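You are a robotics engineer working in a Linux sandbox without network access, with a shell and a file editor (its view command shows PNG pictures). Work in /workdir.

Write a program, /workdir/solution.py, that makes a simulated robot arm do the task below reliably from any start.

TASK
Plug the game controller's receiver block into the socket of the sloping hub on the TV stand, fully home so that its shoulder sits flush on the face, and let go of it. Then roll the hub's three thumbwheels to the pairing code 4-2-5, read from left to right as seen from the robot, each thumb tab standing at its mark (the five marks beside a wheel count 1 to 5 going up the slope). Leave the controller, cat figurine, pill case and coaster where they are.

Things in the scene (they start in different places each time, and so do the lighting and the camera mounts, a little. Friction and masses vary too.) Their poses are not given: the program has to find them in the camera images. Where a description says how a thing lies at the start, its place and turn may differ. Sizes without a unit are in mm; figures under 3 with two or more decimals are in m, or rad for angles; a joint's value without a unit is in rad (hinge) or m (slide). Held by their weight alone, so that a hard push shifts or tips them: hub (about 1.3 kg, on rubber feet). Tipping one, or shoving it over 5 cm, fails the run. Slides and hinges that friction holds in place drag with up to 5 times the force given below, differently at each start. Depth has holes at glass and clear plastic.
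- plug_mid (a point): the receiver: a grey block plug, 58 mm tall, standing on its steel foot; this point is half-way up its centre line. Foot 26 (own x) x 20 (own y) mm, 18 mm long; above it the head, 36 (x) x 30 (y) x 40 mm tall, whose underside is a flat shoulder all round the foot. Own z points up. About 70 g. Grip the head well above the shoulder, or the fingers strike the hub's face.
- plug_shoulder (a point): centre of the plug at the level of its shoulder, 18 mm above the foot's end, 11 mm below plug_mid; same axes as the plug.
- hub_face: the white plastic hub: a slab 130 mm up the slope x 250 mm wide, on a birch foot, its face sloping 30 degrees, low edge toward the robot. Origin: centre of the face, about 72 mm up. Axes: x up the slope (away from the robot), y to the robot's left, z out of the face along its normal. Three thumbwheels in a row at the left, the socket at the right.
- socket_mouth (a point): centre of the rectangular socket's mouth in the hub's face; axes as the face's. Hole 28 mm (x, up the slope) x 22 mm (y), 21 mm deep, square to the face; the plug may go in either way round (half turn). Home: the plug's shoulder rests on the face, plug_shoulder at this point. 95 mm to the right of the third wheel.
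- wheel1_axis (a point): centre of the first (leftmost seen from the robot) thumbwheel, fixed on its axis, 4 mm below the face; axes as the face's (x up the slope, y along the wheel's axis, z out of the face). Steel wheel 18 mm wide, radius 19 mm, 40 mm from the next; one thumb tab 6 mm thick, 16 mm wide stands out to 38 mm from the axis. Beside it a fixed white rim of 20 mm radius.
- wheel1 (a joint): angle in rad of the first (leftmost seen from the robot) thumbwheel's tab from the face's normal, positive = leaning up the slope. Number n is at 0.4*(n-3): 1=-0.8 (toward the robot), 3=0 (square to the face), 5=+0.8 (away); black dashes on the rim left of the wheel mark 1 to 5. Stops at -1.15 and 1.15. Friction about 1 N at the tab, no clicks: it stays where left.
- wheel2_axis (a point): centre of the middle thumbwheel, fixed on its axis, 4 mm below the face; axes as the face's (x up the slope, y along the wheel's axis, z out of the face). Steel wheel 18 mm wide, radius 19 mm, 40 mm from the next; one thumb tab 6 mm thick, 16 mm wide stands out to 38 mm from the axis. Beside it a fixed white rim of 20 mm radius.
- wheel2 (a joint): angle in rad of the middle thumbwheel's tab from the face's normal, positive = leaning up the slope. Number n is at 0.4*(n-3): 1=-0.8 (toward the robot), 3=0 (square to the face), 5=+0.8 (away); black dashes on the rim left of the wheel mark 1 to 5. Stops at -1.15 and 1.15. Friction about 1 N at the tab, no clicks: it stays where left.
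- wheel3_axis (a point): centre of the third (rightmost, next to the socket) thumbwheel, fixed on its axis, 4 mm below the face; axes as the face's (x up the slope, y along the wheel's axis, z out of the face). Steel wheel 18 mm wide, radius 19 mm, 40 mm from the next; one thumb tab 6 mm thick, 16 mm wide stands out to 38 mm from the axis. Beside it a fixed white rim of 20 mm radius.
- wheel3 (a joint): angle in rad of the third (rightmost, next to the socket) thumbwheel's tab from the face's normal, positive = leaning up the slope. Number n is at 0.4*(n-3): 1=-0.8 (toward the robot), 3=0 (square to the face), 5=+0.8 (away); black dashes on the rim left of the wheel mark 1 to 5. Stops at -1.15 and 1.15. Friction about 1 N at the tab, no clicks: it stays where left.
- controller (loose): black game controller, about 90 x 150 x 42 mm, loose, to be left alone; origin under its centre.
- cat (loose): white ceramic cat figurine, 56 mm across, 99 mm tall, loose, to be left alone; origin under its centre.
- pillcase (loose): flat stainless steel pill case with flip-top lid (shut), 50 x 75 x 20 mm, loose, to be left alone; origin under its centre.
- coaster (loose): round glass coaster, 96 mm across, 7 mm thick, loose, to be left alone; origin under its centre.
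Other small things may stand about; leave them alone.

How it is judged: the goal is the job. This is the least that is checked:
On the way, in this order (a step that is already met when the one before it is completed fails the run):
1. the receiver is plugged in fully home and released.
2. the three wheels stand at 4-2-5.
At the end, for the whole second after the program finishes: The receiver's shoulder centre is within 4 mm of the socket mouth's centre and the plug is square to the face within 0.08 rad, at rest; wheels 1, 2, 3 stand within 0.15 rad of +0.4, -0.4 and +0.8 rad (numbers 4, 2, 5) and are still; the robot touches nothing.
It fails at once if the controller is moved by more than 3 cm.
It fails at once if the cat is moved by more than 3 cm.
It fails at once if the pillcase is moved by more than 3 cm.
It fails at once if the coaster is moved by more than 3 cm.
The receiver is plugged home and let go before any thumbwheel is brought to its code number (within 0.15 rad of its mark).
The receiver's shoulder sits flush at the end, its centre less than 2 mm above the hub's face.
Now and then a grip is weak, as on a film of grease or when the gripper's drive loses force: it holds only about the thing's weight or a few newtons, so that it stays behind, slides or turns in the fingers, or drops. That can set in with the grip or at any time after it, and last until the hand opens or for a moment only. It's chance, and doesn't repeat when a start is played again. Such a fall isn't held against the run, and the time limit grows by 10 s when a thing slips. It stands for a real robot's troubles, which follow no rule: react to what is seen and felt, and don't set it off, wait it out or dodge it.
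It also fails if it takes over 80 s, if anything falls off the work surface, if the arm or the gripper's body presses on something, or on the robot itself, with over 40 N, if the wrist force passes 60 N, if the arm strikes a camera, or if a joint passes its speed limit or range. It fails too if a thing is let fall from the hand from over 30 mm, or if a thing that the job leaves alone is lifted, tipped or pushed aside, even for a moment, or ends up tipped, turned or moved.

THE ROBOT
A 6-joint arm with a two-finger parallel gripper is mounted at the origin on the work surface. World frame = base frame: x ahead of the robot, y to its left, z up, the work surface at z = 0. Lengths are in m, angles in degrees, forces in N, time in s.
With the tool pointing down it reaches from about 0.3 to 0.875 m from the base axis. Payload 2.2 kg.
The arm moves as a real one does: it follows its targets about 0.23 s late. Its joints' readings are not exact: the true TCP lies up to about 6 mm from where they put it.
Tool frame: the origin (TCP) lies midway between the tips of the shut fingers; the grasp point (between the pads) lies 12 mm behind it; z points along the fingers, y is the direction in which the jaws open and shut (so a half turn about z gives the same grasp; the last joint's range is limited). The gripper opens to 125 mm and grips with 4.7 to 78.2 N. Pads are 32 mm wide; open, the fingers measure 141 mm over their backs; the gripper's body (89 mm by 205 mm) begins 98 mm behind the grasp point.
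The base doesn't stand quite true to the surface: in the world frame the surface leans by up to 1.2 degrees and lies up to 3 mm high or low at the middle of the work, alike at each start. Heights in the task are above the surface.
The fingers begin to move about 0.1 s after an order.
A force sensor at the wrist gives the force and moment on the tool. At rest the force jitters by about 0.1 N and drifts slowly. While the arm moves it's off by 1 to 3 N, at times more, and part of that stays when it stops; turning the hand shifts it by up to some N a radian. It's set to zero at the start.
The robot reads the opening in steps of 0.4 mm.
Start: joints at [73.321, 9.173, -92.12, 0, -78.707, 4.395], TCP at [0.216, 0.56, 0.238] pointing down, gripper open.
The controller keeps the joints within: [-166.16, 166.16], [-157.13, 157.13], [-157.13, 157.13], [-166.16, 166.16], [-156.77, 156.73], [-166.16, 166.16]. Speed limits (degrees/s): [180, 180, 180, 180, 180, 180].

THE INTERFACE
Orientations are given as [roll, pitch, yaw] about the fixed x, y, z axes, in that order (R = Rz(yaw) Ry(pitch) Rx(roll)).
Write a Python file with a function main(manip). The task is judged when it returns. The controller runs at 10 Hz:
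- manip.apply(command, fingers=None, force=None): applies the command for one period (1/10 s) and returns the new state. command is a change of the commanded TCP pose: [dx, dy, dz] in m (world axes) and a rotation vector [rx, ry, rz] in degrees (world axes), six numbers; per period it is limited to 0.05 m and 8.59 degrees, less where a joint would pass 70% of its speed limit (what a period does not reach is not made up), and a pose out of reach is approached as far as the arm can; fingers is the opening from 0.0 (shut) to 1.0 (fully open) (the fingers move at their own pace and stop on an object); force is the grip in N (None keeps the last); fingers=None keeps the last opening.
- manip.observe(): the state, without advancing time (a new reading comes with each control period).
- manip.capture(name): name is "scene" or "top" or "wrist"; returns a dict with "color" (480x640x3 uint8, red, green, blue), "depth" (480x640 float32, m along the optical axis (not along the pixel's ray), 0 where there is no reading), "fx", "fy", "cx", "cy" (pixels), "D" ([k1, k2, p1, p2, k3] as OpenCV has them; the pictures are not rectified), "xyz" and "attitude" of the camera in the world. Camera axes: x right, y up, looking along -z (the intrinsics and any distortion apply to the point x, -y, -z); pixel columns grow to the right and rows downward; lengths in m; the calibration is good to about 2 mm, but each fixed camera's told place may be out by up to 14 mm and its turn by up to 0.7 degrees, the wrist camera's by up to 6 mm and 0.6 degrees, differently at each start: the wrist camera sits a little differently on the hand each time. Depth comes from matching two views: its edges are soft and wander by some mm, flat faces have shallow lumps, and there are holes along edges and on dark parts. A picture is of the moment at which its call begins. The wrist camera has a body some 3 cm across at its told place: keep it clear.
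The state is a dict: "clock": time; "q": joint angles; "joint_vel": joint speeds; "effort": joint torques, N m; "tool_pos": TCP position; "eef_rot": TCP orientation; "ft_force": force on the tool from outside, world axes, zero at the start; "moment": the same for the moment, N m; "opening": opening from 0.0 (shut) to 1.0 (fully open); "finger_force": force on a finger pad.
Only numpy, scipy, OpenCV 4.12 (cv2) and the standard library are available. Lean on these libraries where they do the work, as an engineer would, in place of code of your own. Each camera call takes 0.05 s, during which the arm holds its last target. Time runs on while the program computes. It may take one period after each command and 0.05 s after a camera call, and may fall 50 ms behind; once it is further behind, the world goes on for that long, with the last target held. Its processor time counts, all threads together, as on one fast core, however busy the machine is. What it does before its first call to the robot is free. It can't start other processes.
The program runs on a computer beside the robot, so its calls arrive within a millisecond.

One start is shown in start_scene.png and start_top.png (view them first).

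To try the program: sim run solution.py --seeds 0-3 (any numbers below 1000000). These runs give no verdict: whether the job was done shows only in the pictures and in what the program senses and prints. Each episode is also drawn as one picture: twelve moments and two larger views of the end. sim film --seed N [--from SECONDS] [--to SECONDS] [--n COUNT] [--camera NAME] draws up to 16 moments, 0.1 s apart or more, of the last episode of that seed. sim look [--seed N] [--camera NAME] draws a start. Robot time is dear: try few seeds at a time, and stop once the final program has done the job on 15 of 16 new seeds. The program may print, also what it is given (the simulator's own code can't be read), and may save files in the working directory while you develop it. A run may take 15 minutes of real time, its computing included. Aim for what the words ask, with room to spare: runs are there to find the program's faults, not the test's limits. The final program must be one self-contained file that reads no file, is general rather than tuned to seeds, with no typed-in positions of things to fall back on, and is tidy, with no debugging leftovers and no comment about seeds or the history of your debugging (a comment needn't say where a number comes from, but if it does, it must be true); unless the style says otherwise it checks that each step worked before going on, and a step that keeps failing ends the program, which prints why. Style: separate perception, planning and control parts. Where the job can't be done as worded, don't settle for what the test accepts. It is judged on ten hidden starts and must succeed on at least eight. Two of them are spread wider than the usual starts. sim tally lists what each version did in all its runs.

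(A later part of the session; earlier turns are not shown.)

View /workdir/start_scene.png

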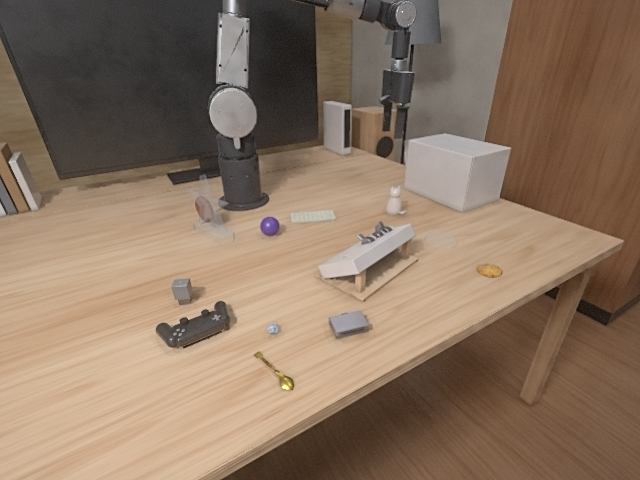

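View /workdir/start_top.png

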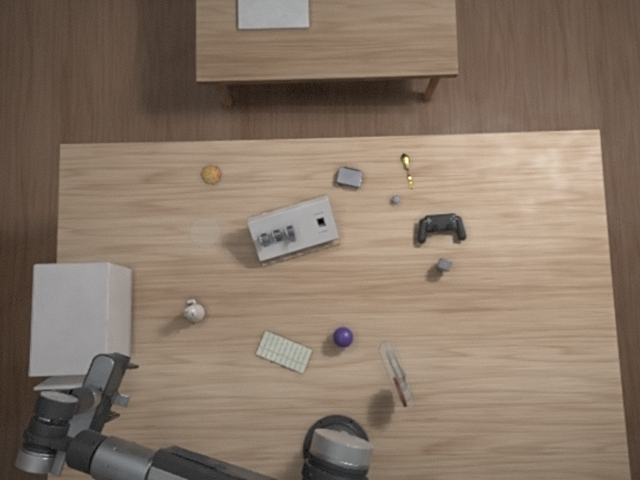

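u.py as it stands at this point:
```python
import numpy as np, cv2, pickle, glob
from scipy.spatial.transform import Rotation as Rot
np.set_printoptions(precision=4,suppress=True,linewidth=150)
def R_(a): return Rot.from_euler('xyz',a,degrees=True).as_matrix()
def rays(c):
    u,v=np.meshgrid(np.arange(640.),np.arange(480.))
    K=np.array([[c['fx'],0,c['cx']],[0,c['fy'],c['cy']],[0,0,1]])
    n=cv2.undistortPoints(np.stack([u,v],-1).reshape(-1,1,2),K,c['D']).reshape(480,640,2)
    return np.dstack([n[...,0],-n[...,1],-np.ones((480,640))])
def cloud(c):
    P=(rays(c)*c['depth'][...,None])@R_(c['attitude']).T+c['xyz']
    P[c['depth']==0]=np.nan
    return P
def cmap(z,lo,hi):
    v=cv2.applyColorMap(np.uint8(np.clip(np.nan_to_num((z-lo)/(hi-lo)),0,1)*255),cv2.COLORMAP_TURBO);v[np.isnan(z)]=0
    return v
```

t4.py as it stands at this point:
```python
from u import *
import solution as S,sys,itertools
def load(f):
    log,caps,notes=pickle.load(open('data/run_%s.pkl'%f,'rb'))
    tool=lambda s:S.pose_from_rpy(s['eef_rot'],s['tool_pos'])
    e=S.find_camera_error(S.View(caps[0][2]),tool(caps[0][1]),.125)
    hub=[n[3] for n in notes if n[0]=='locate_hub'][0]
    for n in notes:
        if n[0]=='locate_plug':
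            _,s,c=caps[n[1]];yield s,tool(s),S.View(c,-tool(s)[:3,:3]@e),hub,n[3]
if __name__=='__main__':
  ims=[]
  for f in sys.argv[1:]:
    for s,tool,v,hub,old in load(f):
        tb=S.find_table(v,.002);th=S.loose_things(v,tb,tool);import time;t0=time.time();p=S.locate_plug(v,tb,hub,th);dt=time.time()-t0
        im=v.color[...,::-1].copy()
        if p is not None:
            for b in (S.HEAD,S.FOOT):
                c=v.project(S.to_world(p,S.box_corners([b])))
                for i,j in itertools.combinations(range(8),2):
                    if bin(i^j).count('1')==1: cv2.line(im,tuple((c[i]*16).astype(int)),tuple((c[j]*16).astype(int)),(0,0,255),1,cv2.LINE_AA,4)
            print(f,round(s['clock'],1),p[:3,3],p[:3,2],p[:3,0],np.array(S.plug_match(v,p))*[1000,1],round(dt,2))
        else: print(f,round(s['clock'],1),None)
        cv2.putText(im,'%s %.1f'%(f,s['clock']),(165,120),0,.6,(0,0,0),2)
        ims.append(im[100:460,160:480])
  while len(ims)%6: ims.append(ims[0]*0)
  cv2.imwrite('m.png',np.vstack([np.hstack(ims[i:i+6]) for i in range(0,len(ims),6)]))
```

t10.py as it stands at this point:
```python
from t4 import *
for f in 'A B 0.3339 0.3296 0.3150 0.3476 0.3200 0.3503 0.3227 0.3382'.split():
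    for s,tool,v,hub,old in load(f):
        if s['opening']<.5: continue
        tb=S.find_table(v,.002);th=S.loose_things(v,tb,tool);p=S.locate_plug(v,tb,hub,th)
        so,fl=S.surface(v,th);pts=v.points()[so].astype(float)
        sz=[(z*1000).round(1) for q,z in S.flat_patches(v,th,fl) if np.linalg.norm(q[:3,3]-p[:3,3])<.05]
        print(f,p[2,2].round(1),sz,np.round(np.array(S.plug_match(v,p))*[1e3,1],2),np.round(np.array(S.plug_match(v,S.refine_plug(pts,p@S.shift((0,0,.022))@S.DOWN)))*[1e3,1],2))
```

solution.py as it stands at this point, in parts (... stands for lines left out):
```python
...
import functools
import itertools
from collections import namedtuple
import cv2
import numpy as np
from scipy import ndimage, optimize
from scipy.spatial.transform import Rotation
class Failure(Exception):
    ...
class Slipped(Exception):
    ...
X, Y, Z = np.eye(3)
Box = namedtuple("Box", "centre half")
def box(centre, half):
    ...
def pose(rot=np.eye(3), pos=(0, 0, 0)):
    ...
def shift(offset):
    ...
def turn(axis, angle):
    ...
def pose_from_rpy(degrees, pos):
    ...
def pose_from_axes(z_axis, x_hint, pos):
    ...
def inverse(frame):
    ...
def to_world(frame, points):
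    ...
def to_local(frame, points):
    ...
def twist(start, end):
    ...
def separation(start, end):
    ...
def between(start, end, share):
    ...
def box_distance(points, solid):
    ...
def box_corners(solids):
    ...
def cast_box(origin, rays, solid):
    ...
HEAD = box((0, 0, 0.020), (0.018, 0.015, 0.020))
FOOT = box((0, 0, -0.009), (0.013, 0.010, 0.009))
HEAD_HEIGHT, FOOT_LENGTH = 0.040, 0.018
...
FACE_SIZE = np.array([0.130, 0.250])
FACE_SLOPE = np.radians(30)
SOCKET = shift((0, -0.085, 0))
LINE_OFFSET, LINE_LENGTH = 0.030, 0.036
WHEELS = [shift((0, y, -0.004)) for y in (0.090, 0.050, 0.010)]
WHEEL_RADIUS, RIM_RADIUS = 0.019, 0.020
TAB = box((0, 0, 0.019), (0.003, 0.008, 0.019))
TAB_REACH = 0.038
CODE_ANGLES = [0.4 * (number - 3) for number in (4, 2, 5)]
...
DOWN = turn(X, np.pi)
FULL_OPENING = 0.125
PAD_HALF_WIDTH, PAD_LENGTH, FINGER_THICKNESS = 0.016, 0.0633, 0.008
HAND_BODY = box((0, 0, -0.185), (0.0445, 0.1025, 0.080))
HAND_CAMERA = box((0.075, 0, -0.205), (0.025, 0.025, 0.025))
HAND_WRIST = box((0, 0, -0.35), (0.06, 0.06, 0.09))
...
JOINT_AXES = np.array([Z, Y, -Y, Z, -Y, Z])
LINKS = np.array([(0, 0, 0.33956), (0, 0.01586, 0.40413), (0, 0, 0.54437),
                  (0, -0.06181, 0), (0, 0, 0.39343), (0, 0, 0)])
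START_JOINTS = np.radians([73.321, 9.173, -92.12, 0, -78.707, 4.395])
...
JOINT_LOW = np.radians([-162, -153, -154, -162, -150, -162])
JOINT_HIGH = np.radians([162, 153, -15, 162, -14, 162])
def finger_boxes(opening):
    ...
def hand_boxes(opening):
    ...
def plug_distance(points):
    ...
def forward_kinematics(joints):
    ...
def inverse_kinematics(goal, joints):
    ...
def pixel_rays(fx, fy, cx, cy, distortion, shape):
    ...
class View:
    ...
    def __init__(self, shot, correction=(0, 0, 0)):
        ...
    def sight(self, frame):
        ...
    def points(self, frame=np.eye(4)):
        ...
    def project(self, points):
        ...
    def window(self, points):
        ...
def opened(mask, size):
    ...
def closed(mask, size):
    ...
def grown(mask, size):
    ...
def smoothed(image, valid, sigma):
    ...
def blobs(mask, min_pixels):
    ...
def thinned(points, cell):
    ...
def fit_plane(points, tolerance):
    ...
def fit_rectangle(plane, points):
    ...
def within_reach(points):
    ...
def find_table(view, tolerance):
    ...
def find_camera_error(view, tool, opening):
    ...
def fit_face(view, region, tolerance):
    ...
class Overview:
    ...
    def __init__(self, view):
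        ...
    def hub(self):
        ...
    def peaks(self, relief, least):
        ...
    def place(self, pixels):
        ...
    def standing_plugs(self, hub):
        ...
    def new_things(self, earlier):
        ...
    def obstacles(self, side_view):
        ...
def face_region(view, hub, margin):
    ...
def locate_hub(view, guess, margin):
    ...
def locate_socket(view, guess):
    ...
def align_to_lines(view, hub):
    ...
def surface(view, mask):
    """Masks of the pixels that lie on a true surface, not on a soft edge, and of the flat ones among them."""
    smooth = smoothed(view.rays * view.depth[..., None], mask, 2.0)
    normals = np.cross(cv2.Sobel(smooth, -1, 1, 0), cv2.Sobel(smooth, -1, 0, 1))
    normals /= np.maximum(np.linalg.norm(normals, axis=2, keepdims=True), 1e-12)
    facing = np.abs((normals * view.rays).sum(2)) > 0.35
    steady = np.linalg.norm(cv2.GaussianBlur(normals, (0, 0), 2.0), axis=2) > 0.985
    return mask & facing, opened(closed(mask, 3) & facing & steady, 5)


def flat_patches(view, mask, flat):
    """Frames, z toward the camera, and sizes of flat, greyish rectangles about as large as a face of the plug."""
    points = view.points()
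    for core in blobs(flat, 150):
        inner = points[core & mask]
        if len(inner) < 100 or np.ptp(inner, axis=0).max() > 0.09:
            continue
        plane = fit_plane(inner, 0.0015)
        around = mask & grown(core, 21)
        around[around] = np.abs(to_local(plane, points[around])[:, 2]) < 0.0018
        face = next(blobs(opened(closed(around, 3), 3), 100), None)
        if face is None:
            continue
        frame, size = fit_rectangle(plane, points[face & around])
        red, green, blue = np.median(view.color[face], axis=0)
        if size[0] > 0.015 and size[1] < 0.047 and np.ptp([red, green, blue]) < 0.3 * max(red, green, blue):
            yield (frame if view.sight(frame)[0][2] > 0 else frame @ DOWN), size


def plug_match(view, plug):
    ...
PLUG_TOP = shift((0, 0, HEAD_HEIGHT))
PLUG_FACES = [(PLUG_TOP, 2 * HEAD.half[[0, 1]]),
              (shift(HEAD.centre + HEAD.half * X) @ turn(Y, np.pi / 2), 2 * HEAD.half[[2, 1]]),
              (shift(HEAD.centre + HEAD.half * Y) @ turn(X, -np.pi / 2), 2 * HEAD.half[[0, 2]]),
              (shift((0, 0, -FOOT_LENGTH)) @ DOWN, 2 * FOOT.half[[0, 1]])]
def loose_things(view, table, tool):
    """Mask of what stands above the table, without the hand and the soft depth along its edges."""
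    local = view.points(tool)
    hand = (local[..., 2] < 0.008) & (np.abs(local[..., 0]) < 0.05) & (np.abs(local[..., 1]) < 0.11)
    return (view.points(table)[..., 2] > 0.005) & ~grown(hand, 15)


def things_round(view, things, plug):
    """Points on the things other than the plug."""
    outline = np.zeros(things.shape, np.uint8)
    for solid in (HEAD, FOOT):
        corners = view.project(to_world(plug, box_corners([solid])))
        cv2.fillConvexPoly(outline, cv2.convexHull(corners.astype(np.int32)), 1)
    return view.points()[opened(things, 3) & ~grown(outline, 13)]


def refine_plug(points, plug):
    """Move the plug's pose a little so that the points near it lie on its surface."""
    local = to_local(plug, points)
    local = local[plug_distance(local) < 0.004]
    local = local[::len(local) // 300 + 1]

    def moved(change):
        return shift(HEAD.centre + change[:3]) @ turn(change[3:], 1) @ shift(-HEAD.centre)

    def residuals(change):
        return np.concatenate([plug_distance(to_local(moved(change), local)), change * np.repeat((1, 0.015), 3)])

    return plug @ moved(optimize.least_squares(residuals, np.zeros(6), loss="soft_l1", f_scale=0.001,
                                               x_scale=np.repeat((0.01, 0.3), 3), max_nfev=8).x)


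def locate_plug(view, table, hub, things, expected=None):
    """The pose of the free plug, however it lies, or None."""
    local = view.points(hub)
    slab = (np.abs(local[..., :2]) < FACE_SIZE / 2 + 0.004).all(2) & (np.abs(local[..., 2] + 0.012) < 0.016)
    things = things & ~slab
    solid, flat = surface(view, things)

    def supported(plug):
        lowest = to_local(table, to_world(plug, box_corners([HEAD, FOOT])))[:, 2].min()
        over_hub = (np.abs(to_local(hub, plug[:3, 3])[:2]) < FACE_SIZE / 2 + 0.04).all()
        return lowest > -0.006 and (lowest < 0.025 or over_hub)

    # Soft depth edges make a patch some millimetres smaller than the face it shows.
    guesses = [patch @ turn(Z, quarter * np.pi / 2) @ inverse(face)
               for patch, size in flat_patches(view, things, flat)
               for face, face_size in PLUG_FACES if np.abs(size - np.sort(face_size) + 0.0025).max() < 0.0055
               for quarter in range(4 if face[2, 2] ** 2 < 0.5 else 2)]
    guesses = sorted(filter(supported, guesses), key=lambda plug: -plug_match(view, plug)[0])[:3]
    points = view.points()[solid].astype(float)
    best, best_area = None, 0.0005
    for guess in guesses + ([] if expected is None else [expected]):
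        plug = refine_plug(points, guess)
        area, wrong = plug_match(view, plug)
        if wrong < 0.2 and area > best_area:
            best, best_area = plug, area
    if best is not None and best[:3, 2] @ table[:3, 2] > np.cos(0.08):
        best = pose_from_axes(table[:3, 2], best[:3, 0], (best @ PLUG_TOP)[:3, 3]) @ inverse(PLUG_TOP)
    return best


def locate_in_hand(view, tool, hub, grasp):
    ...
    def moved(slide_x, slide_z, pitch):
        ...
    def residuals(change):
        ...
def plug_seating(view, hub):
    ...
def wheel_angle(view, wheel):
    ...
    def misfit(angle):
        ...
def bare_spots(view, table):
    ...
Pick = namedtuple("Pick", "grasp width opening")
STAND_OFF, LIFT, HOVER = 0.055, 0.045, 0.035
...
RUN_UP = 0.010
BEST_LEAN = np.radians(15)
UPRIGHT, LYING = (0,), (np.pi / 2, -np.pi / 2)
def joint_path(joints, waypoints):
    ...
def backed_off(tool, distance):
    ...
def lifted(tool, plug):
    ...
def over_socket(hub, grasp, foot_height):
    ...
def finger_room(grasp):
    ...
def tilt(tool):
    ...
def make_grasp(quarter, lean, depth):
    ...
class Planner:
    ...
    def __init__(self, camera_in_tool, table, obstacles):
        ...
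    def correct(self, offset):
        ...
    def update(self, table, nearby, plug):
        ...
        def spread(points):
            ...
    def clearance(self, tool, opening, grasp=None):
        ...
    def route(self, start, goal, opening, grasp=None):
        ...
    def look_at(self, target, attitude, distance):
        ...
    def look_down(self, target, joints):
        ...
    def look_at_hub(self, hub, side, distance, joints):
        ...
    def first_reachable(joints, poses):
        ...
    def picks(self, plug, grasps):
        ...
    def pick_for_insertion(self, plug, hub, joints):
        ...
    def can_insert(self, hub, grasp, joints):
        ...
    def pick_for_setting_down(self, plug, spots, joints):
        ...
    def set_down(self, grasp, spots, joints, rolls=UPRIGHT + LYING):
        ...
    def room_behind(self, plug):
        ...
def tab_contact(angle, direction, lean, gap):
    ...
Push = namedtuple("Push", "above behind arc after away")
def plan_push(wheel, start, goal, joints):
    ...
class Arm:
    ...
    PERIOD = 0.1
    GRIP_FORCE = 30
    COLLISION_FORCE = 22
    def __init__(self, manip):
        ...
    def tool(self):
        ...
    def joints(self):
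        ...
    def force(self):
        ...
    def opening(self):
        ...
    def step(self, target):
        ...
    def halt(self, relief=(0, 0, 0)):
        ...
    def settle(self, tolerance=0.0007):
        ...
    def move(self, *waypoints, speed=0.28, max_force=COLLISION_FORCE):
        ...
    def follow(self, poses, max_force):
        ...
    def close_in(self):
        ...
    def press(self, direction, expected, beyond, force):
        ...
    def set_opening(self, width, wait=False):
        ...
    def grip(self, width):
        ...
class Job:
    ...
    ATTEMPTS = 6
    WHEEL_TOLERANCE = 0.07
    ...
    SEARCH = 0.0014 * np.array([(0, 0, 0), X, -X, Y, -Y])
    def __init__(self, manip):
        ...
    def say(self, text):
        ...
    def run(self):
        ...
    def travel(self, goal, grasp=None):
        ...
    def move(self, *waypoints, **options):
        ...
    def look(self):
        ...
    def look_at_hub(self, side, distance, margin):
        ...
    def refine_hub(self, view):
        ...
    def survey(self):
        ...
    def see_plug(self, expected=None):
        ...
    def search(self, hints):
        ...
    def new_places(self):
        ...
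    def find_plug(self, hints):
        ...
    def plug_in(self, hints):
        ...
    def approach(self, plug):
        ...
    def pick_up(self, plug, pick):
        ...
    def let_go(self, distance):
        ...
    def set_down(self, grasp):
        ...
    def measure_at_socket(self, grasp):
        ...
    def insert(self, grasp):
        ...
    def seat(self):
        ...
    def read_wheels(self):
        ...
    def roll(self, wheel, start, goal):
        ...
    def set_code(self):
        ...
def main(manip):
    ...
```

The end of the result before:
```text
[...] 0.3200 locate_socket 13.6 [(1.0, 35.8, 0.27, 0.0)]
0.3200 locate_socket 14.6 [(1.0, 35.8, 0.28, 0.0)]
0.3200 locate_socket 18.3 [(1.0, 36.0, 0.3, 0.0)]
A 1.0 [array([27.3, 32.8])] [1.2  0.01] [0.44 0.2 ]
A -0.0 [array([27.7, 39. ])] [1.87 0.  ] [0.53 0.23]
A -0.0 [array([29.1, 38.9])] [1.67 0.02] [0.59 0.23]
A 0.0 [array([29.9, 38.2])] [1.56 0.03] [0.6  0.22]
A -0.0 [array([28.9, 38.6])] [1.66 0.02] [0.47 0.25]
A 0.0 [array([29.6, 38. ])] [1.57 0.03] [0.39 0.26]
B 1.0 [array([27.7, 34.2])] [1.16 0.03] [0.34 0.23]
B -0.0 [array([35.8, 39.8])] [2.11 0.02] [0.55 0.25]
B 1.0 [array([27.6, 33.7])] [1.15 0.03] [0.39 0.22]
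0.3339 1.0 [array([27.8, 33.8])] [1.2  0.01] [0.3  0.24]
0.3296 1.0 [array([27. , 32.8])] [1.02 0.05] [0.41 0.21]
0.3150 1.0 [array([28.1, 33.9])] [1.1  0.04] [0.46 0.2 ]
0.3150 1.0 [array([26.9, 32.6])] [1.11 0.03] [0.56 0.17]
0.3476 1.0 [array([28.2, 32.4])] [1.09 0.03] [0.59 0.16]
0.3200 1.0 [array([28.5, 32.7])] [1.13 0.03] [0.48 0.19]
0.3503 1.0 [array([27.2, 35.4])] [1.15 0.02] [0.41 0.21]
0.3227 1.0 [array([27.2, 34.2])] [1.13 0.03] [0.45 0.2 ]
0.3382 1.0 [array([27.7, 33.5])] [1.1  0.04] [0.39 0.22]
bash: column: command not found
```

```bash
cd /workdir; (cat solution.py; cat <<'E'
import pickle
def main(manip):
    j=Job(manip);h=j.survey();j.arm.set_opening(.07);out=[]
    for d in ((0,0,0),(.012,-.008,0),(-.02,.03,0)):
        j.travel(j.planner.look_down(h[0]+d,j.arm.joints));j.arm.settle()
        for i in range(16): out.append((j.arm.tool,manip.capture('wrist')))
    pickle.dump((j.camera_error,j.hub,out),open('data/many.pkl','wb'))
E
) > dev.py; sim run dev.py --seeds 106-106; cat > t11.py <<'E'
from u import *
import solution as S
e,hub,out=pickle.load(open('data/many.pkl','rb'))
for tool,c in out:
    v=S.View(c,-tool[:3,:3]@e);tb=S.find_table(v,.002);th=S.loose_things(v,tb,tool);p=S.locate_plug(v,tb,hub,th)
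    so,fl=S.surface(v,th)
    sz=[(z*1000).round(1) for q,z in S.flat_patches(v,th,fl) if np.linalg.norm(q[:2,3]-(.45,-.372))<.05]
    print(None if p is None else (p[:3,3]*1000).round(1),None if p is None else (p[2,2].round(1),round(np.degrees(np.arctan2(p[1,0],p[0,0]))%180),np.round(np.array(S.plug_match(v,p))*[1e3,1],2)),sz)
E
OPENBLAS_NUM_THREADS=1 python3 t11.py
```

```text
seed 106: stopped at 9.80 s: the program stopped with an error, or used up its computing time (9.8 s)
  peaks (forces smoothed over 0.04 s; joint_speed as a share of its limit): {'wrist_N': 1.42, 'joint_speed': 0.25}
  printed:
    Traceback (most recent call last):
      File "/workdir/dev.py", line 1296, in main
        pickle.dump((j.camera_error,j.hub,out),open('data/many.pkl','wb'))
        ~~~~~~~~~~~^^^^^^^^^^^^^^^^^^^^^^^^^^^^^^^^^^^^^^^^^^^^^^^^^^^^^^^
    OSError: [Errno 27] File too large
seed 106 drawn, picture: /workdir/pics/film_32_106.png
1 run
Traceback (most recent call last):
  File "/workdir/t11.py", line 3, in <module>
    e,hub,out=pickle.load(open('data/many.pkl','rb'))
              ~~~~~~~~~~~^^^^^^^^^^^^^^^^^^^^^^^^^^^^
_pickle.UnpicklingError: pickle data was truncated
```

```bash
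cd /workdir; rm data/many.pkl; sed -i "s/    pickle.dump((j.camera_error,j.hub,out),open('data\/many.pkl','wb'))/    for k in range(4): pickle.dump((j.camera_error,j.hub,out[k::4]),open('data\/many%d.pkl'%k,'wb'))/" dev.py; sim run dev.py --seeds 106-106; sed -i "s/^e,hub,out=.*/D=[pickle.load(open('data\/many%d.pkl'%k,'rb')) for k in range(4)];e,hub=D[0][:2];out=sum((d[2] for d in D),[])/" t11.py; OPENBLAS_NUM_THREADS=1 python3 t11.py
```

```text
seed 106: ran (11.1 s)
  peaks (forces smoothed over 0.04 s; joint_speed as a share of its limit): {'wrist_N': 1.42, 'joint_speed': 0.25}
seed 106 drawn, picture: /workdir/pics/film_33_106.png
1 run
[ 450.1 -371.9    9.2] (np.float64(1.0), 148, array([1.11, 0.02])) [array([27.7, 33.2])]
[ 447.9 -370.2    9.1] (np.float64(1.0), 148, array([1.04, 0.04])) [array([27. , 33.2])]
[ 449.3 -372.4    9.1] (np.float64(1.0), 148, array([1.07, 0.04])) [array([27.7, 32.8])]
[ 447.6 -370.3    9.2] (np.float64(1.0), 147, array([1.06, 0.04])) [array([27.7, 32.8])]
None None [array([24.7, 26.8])]
None None [array([24.5, 27.7]), array([23.5, 26.2])]
None None [array([24.3, 26.5]), array([23.2, 26.2])]
None None [array([26.7, 27.7]), array([24.3, 27.8])]
[ 449.1 -370.6    9. ] (np.float64(1.0), 148, array([1.09, 0.02])) [array([27.1, 33. ])]
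[ 449.2 -371.1    9.1] (np.float64(1.0), 147, array([1.11, 0.02])) [array([27.8, 33.4])]
[ 448.8 -371.9    9.1] (np.float64(1.0), 147, array([1.11, 0.02])) [array([28.2, 33.2])]
[ 448.7 -371.5    9. ] (np.float64(1.0), 149, array([1.14, 0.01])) [array([28. , 33.1])]
[ 448.  -370.2    9.2] (np.float64(1.0), 147, array([1.06, 0.04])) [array([26.9, 32.4])]
[ 596.3 -334.7    7.7] (np.float64(0.1), 10, array([1.12, 0.09])) [array([27.5, 32.8])]
[ 594.7 -334.4    6.8] (np.float64(0.1), 1, array([1.22, 0.07])) [array([27.9, 32.6])]
[ 449.  -371.     9.2] (np.float64(1.0), 145, array([1.12, 0.03])) [array([26.5, 32.8])]
[ 450.5 -372.8    9.2] (np.float64(1.0), 65, array([0.92, 0.09])) [array([24.4, 28.4]), array([24.1, 27.3])]
[ 449.2 -371.3    9.2] (np.float64(1.0), 149, array([1.2 , 0.01])) [array([26.6, 34.6])]
None None [array([24.4, 27.2])]
None None [array([23.8, 27.4]), array([23.7, 27. ])]
[ 448.7 -371.4    9. ] (np.float64(1.0), 148, array([1.15, 0.01])) [array([27.7, 34.4])]
[ 449.  -371.3    9. ] (np.float64(1.0), 147, array([1.13, 0.01])) [array([28.3, 33. ])]
[ 449.  -371.5    8.9] (np.float64(1.0), 148, array([1.15, 0.01])) [array([28. , 33.5])]
[ 448.9 -371.7    9. ] (np.float64(1.0), 147, array([1.12, 0.02])) [array([27.4, 33.9])]
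[ 449.8 -371.7    9.1] (np.float64(1.0), 151, array([1.12, 0.02])) [array([27.3, 33. ])]
[ 449.6 -372.1    9.1] (np.float64(1.0), 150, array([1.08, 0.03])) [array([28.2, 32.5])]
[ 450.3 -371.9    9.1] (np.float64(1.0), 147, array([1.08, 0.03])) [array([26.7, 33.1])]
[ 447.6 -371.1    9.2] (np.float64(1.0), 147, array([1.11, 0.03])) [array([28.1, 33.1])]
None None [array([24.9, 27.7]), array([23. , 26.7])]
None None [array([24.1, 26.2])]
None None [array([25.1, 26.7]), array([24.4, 26.2])]
None None [array([24.6, 26.4]), array([23.3, 26.7])]
[ 449.  -371.3    9. ] (np.float64(1.0), 148, array([1.12, 0.02])) [array([27.6, 33.1])]
[ 449.3 -371.2    9. ] (np.float64(1.0), 147, array([1.08, 0.02])) [array([27.8, 33.1])]
[ 449.2 -371.3    9. ] (np.float64(1.0), 149, array([1.12, 0.02])) [array([27.6, 33.3])]
[ 449.3 -371.6    9.1] (np.float64(1.0), 147, array([1.09, 0.02])) [array([27.8, 34. ])]
[ 450.  -371.8    9.1] (np.float64(1.0), 149, array([1.16, 0.01])) [array([27.4, 33.3])]
[ 449.9 -372.3    9.2] (np.float64(1.0), 150, array([1.11, 0.02])) [array([27.1, 33.2])]
[ 447.5 -370.9    9.2] (np.float64(1.0), 147, array([1.12, 0.02])) [array([26.4, 33.3])]
[ 595.6 -333.7    7.1] (np.float64(0.1), 16, array([1.22, 0.07])) [array([26.8, 32.6])]
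None None [array([23.5, 27. ]), array([24.7, 26. ])]
None None [array([23.6, 27.3]), array([24.5, 26.3])]
None None [array([25.8, 27.5])]
None None [array([23.7, 27.5]), array([23.8, 26.5])]
[ 449.  -371.5    8.9] (np.float64(1.0), 149, array([1.11, 0.02])) [array([28.1, 32.9])]
[ 449.  -371.2    9. ] (np.float64(1.0), 149, array([1.08, 0.03])) [array([27.1, 33.3])]
[ 449.2 -371.4    9. ] (np.float64(1.0), 148, array([1.13, 0.01])) [array([27.8, 33.9])]
[ 448.9 -371.3    9.1] (np.float64(1.0), 149, array([1.13, 0.01])) [array([27.5, 33.6])]
```

```bash
cd /workdir; cat > t12.py <<'E'
from u import *
import solution as S,itertools
D=[pickle.load(open('data/many%d.pkl'%k,'rb')) for k in range(4)];e,hub=D[0][:2];out=sum((d[2] for d in D),[])
rows=[]
for i,win in ((0,np.s_[150:230,280:360]),(4,np.s_[150:230,280:360]),(5,np.s_[150:230,280:360]),(14,np.s_[0:120,230:350])):
    tool,c=out[i];v=S.View(c,-tool[:3,:3]@e);tb=S.find_table(v,.002);th=S.loose_things(v,tb,tool);so,fl=S.surface(v,th);p=S.locate_plug(v,tb,hub,th)
    im=v.color[...,::-1].copy()
    if p is not None:
        for b in (S.HEAD,S.FOOT):
            q=v.project(S.to_world(p,S.box_corners([b])))
            for a,j in itertools.combinations(range(8),2):
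                if bin(a^j).count('1')==1: cv2.line(im,tuple((q[a]*16).astype(int)),tuple((q[j]*16).astype(int)),(0,0,255),1,cv2.LINE_AA,4)
    m=np.uint8(np.dstack([th,so,fl])*255)
    rows.append(np.vstack([cv2.resize(a[win],(360,360),interpolation=0) for a in (im,cmap(v.points(tb)[...,2],0,.065),m)]))
cv2.imwrite('m.png',np.hstack(rows))
E
python3 t12.py
```

View /workdir/m.png

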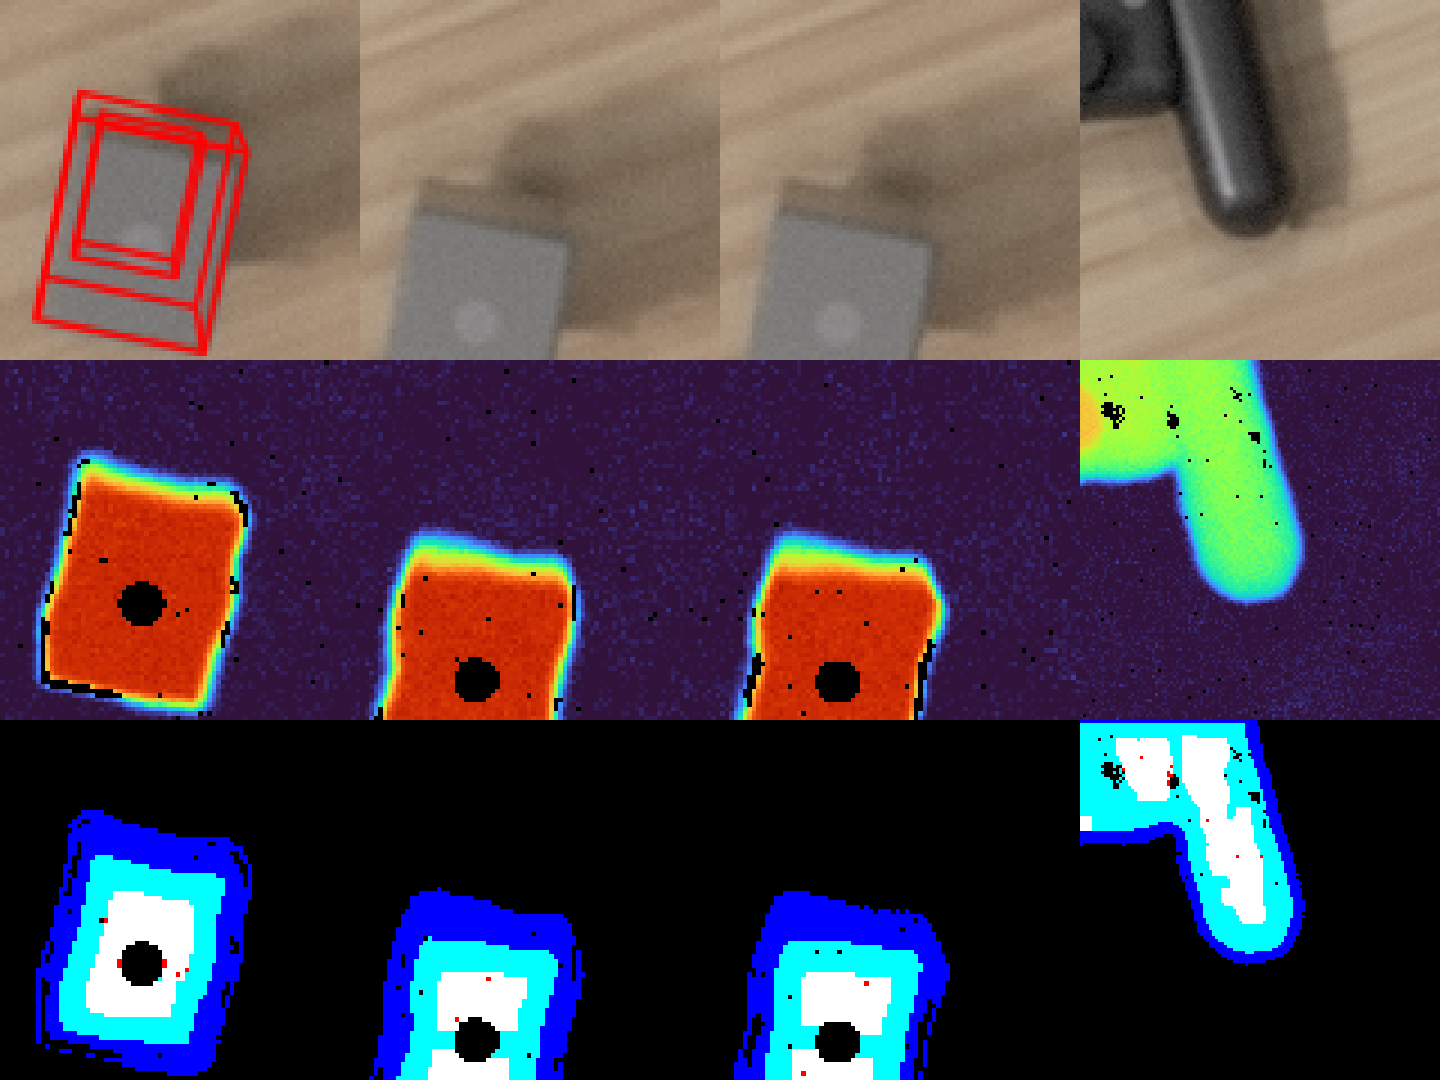

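```bash
cd /workdir; python3 - <<'E'
s=open('solution.py').read()
s=s.replace("opened(closed(mask, 3) & facing & steady, 5)","opened(closed(mask, 15) & facing & steady, 5)")
s=s.replace("around = mask & grown(core, 21)","around = mask & grown(core, 41)")
open('solution.py','w').write(s)
E
cat > t13.py <<'E'
from t4 import *
from scipy import ndimage
D=[pickle.load(open('data/many%d.pkl'%k,'rb')) for k in range(4)];e,hub=D[0][:2]
F=[('many',t,S.View(c,-t[:3,:3]@e),hub) for d in D for t,c in d[2]]
for f in 'A B 0.3339 0.3296 0.3150 0.3476 0.3200 0.3503 0.3227 0.3382'.split():
    F+=[(f,t,v,h) for s,t,v,h,o in load(f)]
rp=S.refine_plug;C=[]
def spy(pts,g): r=rp(pts,g);C.append(r);return r
S.refine_plug=spy
T=[];N=[]
for f,t,v,h in F:
    tb=S.find_table(v,.002);th=S.loose_things(v,tb,t);C.clear();p=S.locate_plug(v,tb,h,th)
    def stat(q):
        P=v.points();d=S.plug_distance(S.to_local(q,P));w=v.window(S.to_world(q,S.box_corners([S.HEAD,S.FOOT])))
        o,r=v.sight(q);cov=np.isfinite(np.minimum(S.cast_box(o,v.rays@r.T,S.HEAD),S.cast_box(o,v.rays@r.T,S.FOOT)))
        ins=ndimage.binary_erosion(cov,iterations=4)&np.isfinite(d);g=v.color.mean(2)
        ring=S.grown(cov,21)&~S.grown(cov,11)
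        return np.r_[np.array(S.plug_match(v,q))*[1e3,1],np.mean(np.abs(d[ins]))*1e3,np.percentile(g[ins],75)/np.median(g[abs(v.points(tb)[...,2])<.003]),np.mean(th[ring]&(d[ring]<.012))]
    if f=='many': true=np.array([.449,-.371,.009])
    else: true=p[:3,3]
    near=[q for q in C if np.linalg.norm(q[:3,3]-true)<.04]
    if near: b=max(near,key=lambda q:S.plug_match(v,q)[0]);T.append(np.r_[stat(b),b[2,2],np.degrees(np.arctan2(b[1,0],b[0,0]))%180 if f=='many' else 148])
    else: print('missed',f)
    for q in C:
        if np.linalg.norm(q[:3,3]-true)>.05 and S.plug_match(v,q)[1]<.3: N.append(stat(q))
T=np.array(T);print(len(T),'true min',T.min(0),'max',T.max(0));print(np.array(N))
E
OPENBLAS_NUM_THREADS=1 python3 t13.py
```

```text
87 true min [  0.9227   0.       0.4204   0.5073   0.      -0.0096 145.2574] max [  2.1082   0.0799   0.8522   1.2873   0.0099   1.     152.7536]
[[0.1994 0.28   1.8108 0.886  0.6056]
 [0.6315 0.2235 1.4762 0.5704 0.2552]
 [0.862  0.1409 1.0605 0.5218 0.3421]]
```

```bash
cd /workdir; python3 - <<'E'
s=open('solution.py').read()
s=s.replace('''def locate_plug(''','''def crowding(view, things, plug):
    """The share of a ring round the plug's outline in which the surface goes on: high on a part of a larger thing."""
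    outline = plug_outline(view, plug)
    ring = grown(outline, 21) & ~grown(outline, 11)
    return np.mean(things[ring] & (plug_distance(to_local(plug, view.points()[ring])) < 0.012))


def locate_plug(''')
a=s.index('def things_round');b=s.index('def refine_plug')
s=s[:a]+'''def plug_outline(view, plug):
    outline = np.zeros(view.depth.shape, np.uint8)
    for solid in (HEAD, FOOT):
        corners = view.project(to_world(plug, box_corners([solid])))
        cv2.fillConvexPoly(outline, cv2.convexHull(corners.astype(np.int32)), 1)
    return outline


def things_round(view, things, plug):
    """Points on the things other than the plug."""
    return view.points()[opened(things, 3) & ~grown(plug_outline(view, plug), 13)]


'''+s[b:]
s=s.replace('''        if wrong < 0.2 and area > best_area:
            best, best_area = plug, area
''','''        if wrong > 0.13 or area <= best_area:
            continue
        crowd = crowding(view, things, plug)
        if crowd < 0.2 and area * (1 - 3 * crowd) > best_area:
            best, best_area = plug, area * (1 - 3 * crowd)
''')
open('solution.py','w').write(s)
E
sed 's/^rp=S.refine_plug/_g=S.grown;S.grown=lambda m,k:_g(m,21 if k==41 else k)\nrp=S.refine_plug/; s/^    if f==.many.: true/    assert f!="many" or np.linalg.norm(p[:3,3]-(.449,-.371,.009))<.005\n&/' t13.py > t14.py; OPENBLAS_NUM_THREADS=1 python3 t14.py & OPENBLAS_NUM_THREADS=1 python3 t11.py | awk '{print $(NF-5),$(NF-4),$(NF-3)}' | grep -c None; wait; OPENBLAS_NUM_THREADS=1 python3 t4.py A B 0.3339 0.3296 0.3150 0.3476 0.3200 0.3503 0.3227 0.3382 | grep -c None
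```

```text
0
87 true min [  0.9227   0.       0.4204   0.5073   0.      -0.0096 145.2574] max [  2.1082   0.0799   0.814    1.2873   0.0099   1.     152.7536]
[[1.1309 0.0822 1.0185 0.5187 0.3277]
 [0.9273 0.1315 1.1847 0.522  0.3308]
 [0.4903 0.2438 1.5827 0.8634 0.262 ]
 [0.6301 0.2168 1.5653 0.8634 0.2706]
 [0.2651 0.2691 1.6236 0.4648 0.337 ]
 [1.1229 0.0873 0.9438 0.5264 0.3082]
 [1.224  0.0704 0.9512 0.5396 0.3096]
 [0.9009 0.0685 0.967  0.4537 0.3882]
 [1.0255 0.1055 0.979  0.5176 0.3422]
 [0.7167 0.1748 1.23   0.5259 0.3377]
 [1.0672 0.1021 1.0131 0.533  0.3244]
 [1.0864 0.0945 0.9883 0.5181 0.3309]
 [0.916  0.0631 0.8754 0.4515 0.4104]
 [0.5615 0.2285 1.4477 0.8612 0.2679]
 [1.219  0.0677 0.8866 0.5231 0.3078]
 [0.2034 0.2936 2.0605 0.4903 0.604 ]]
0
```

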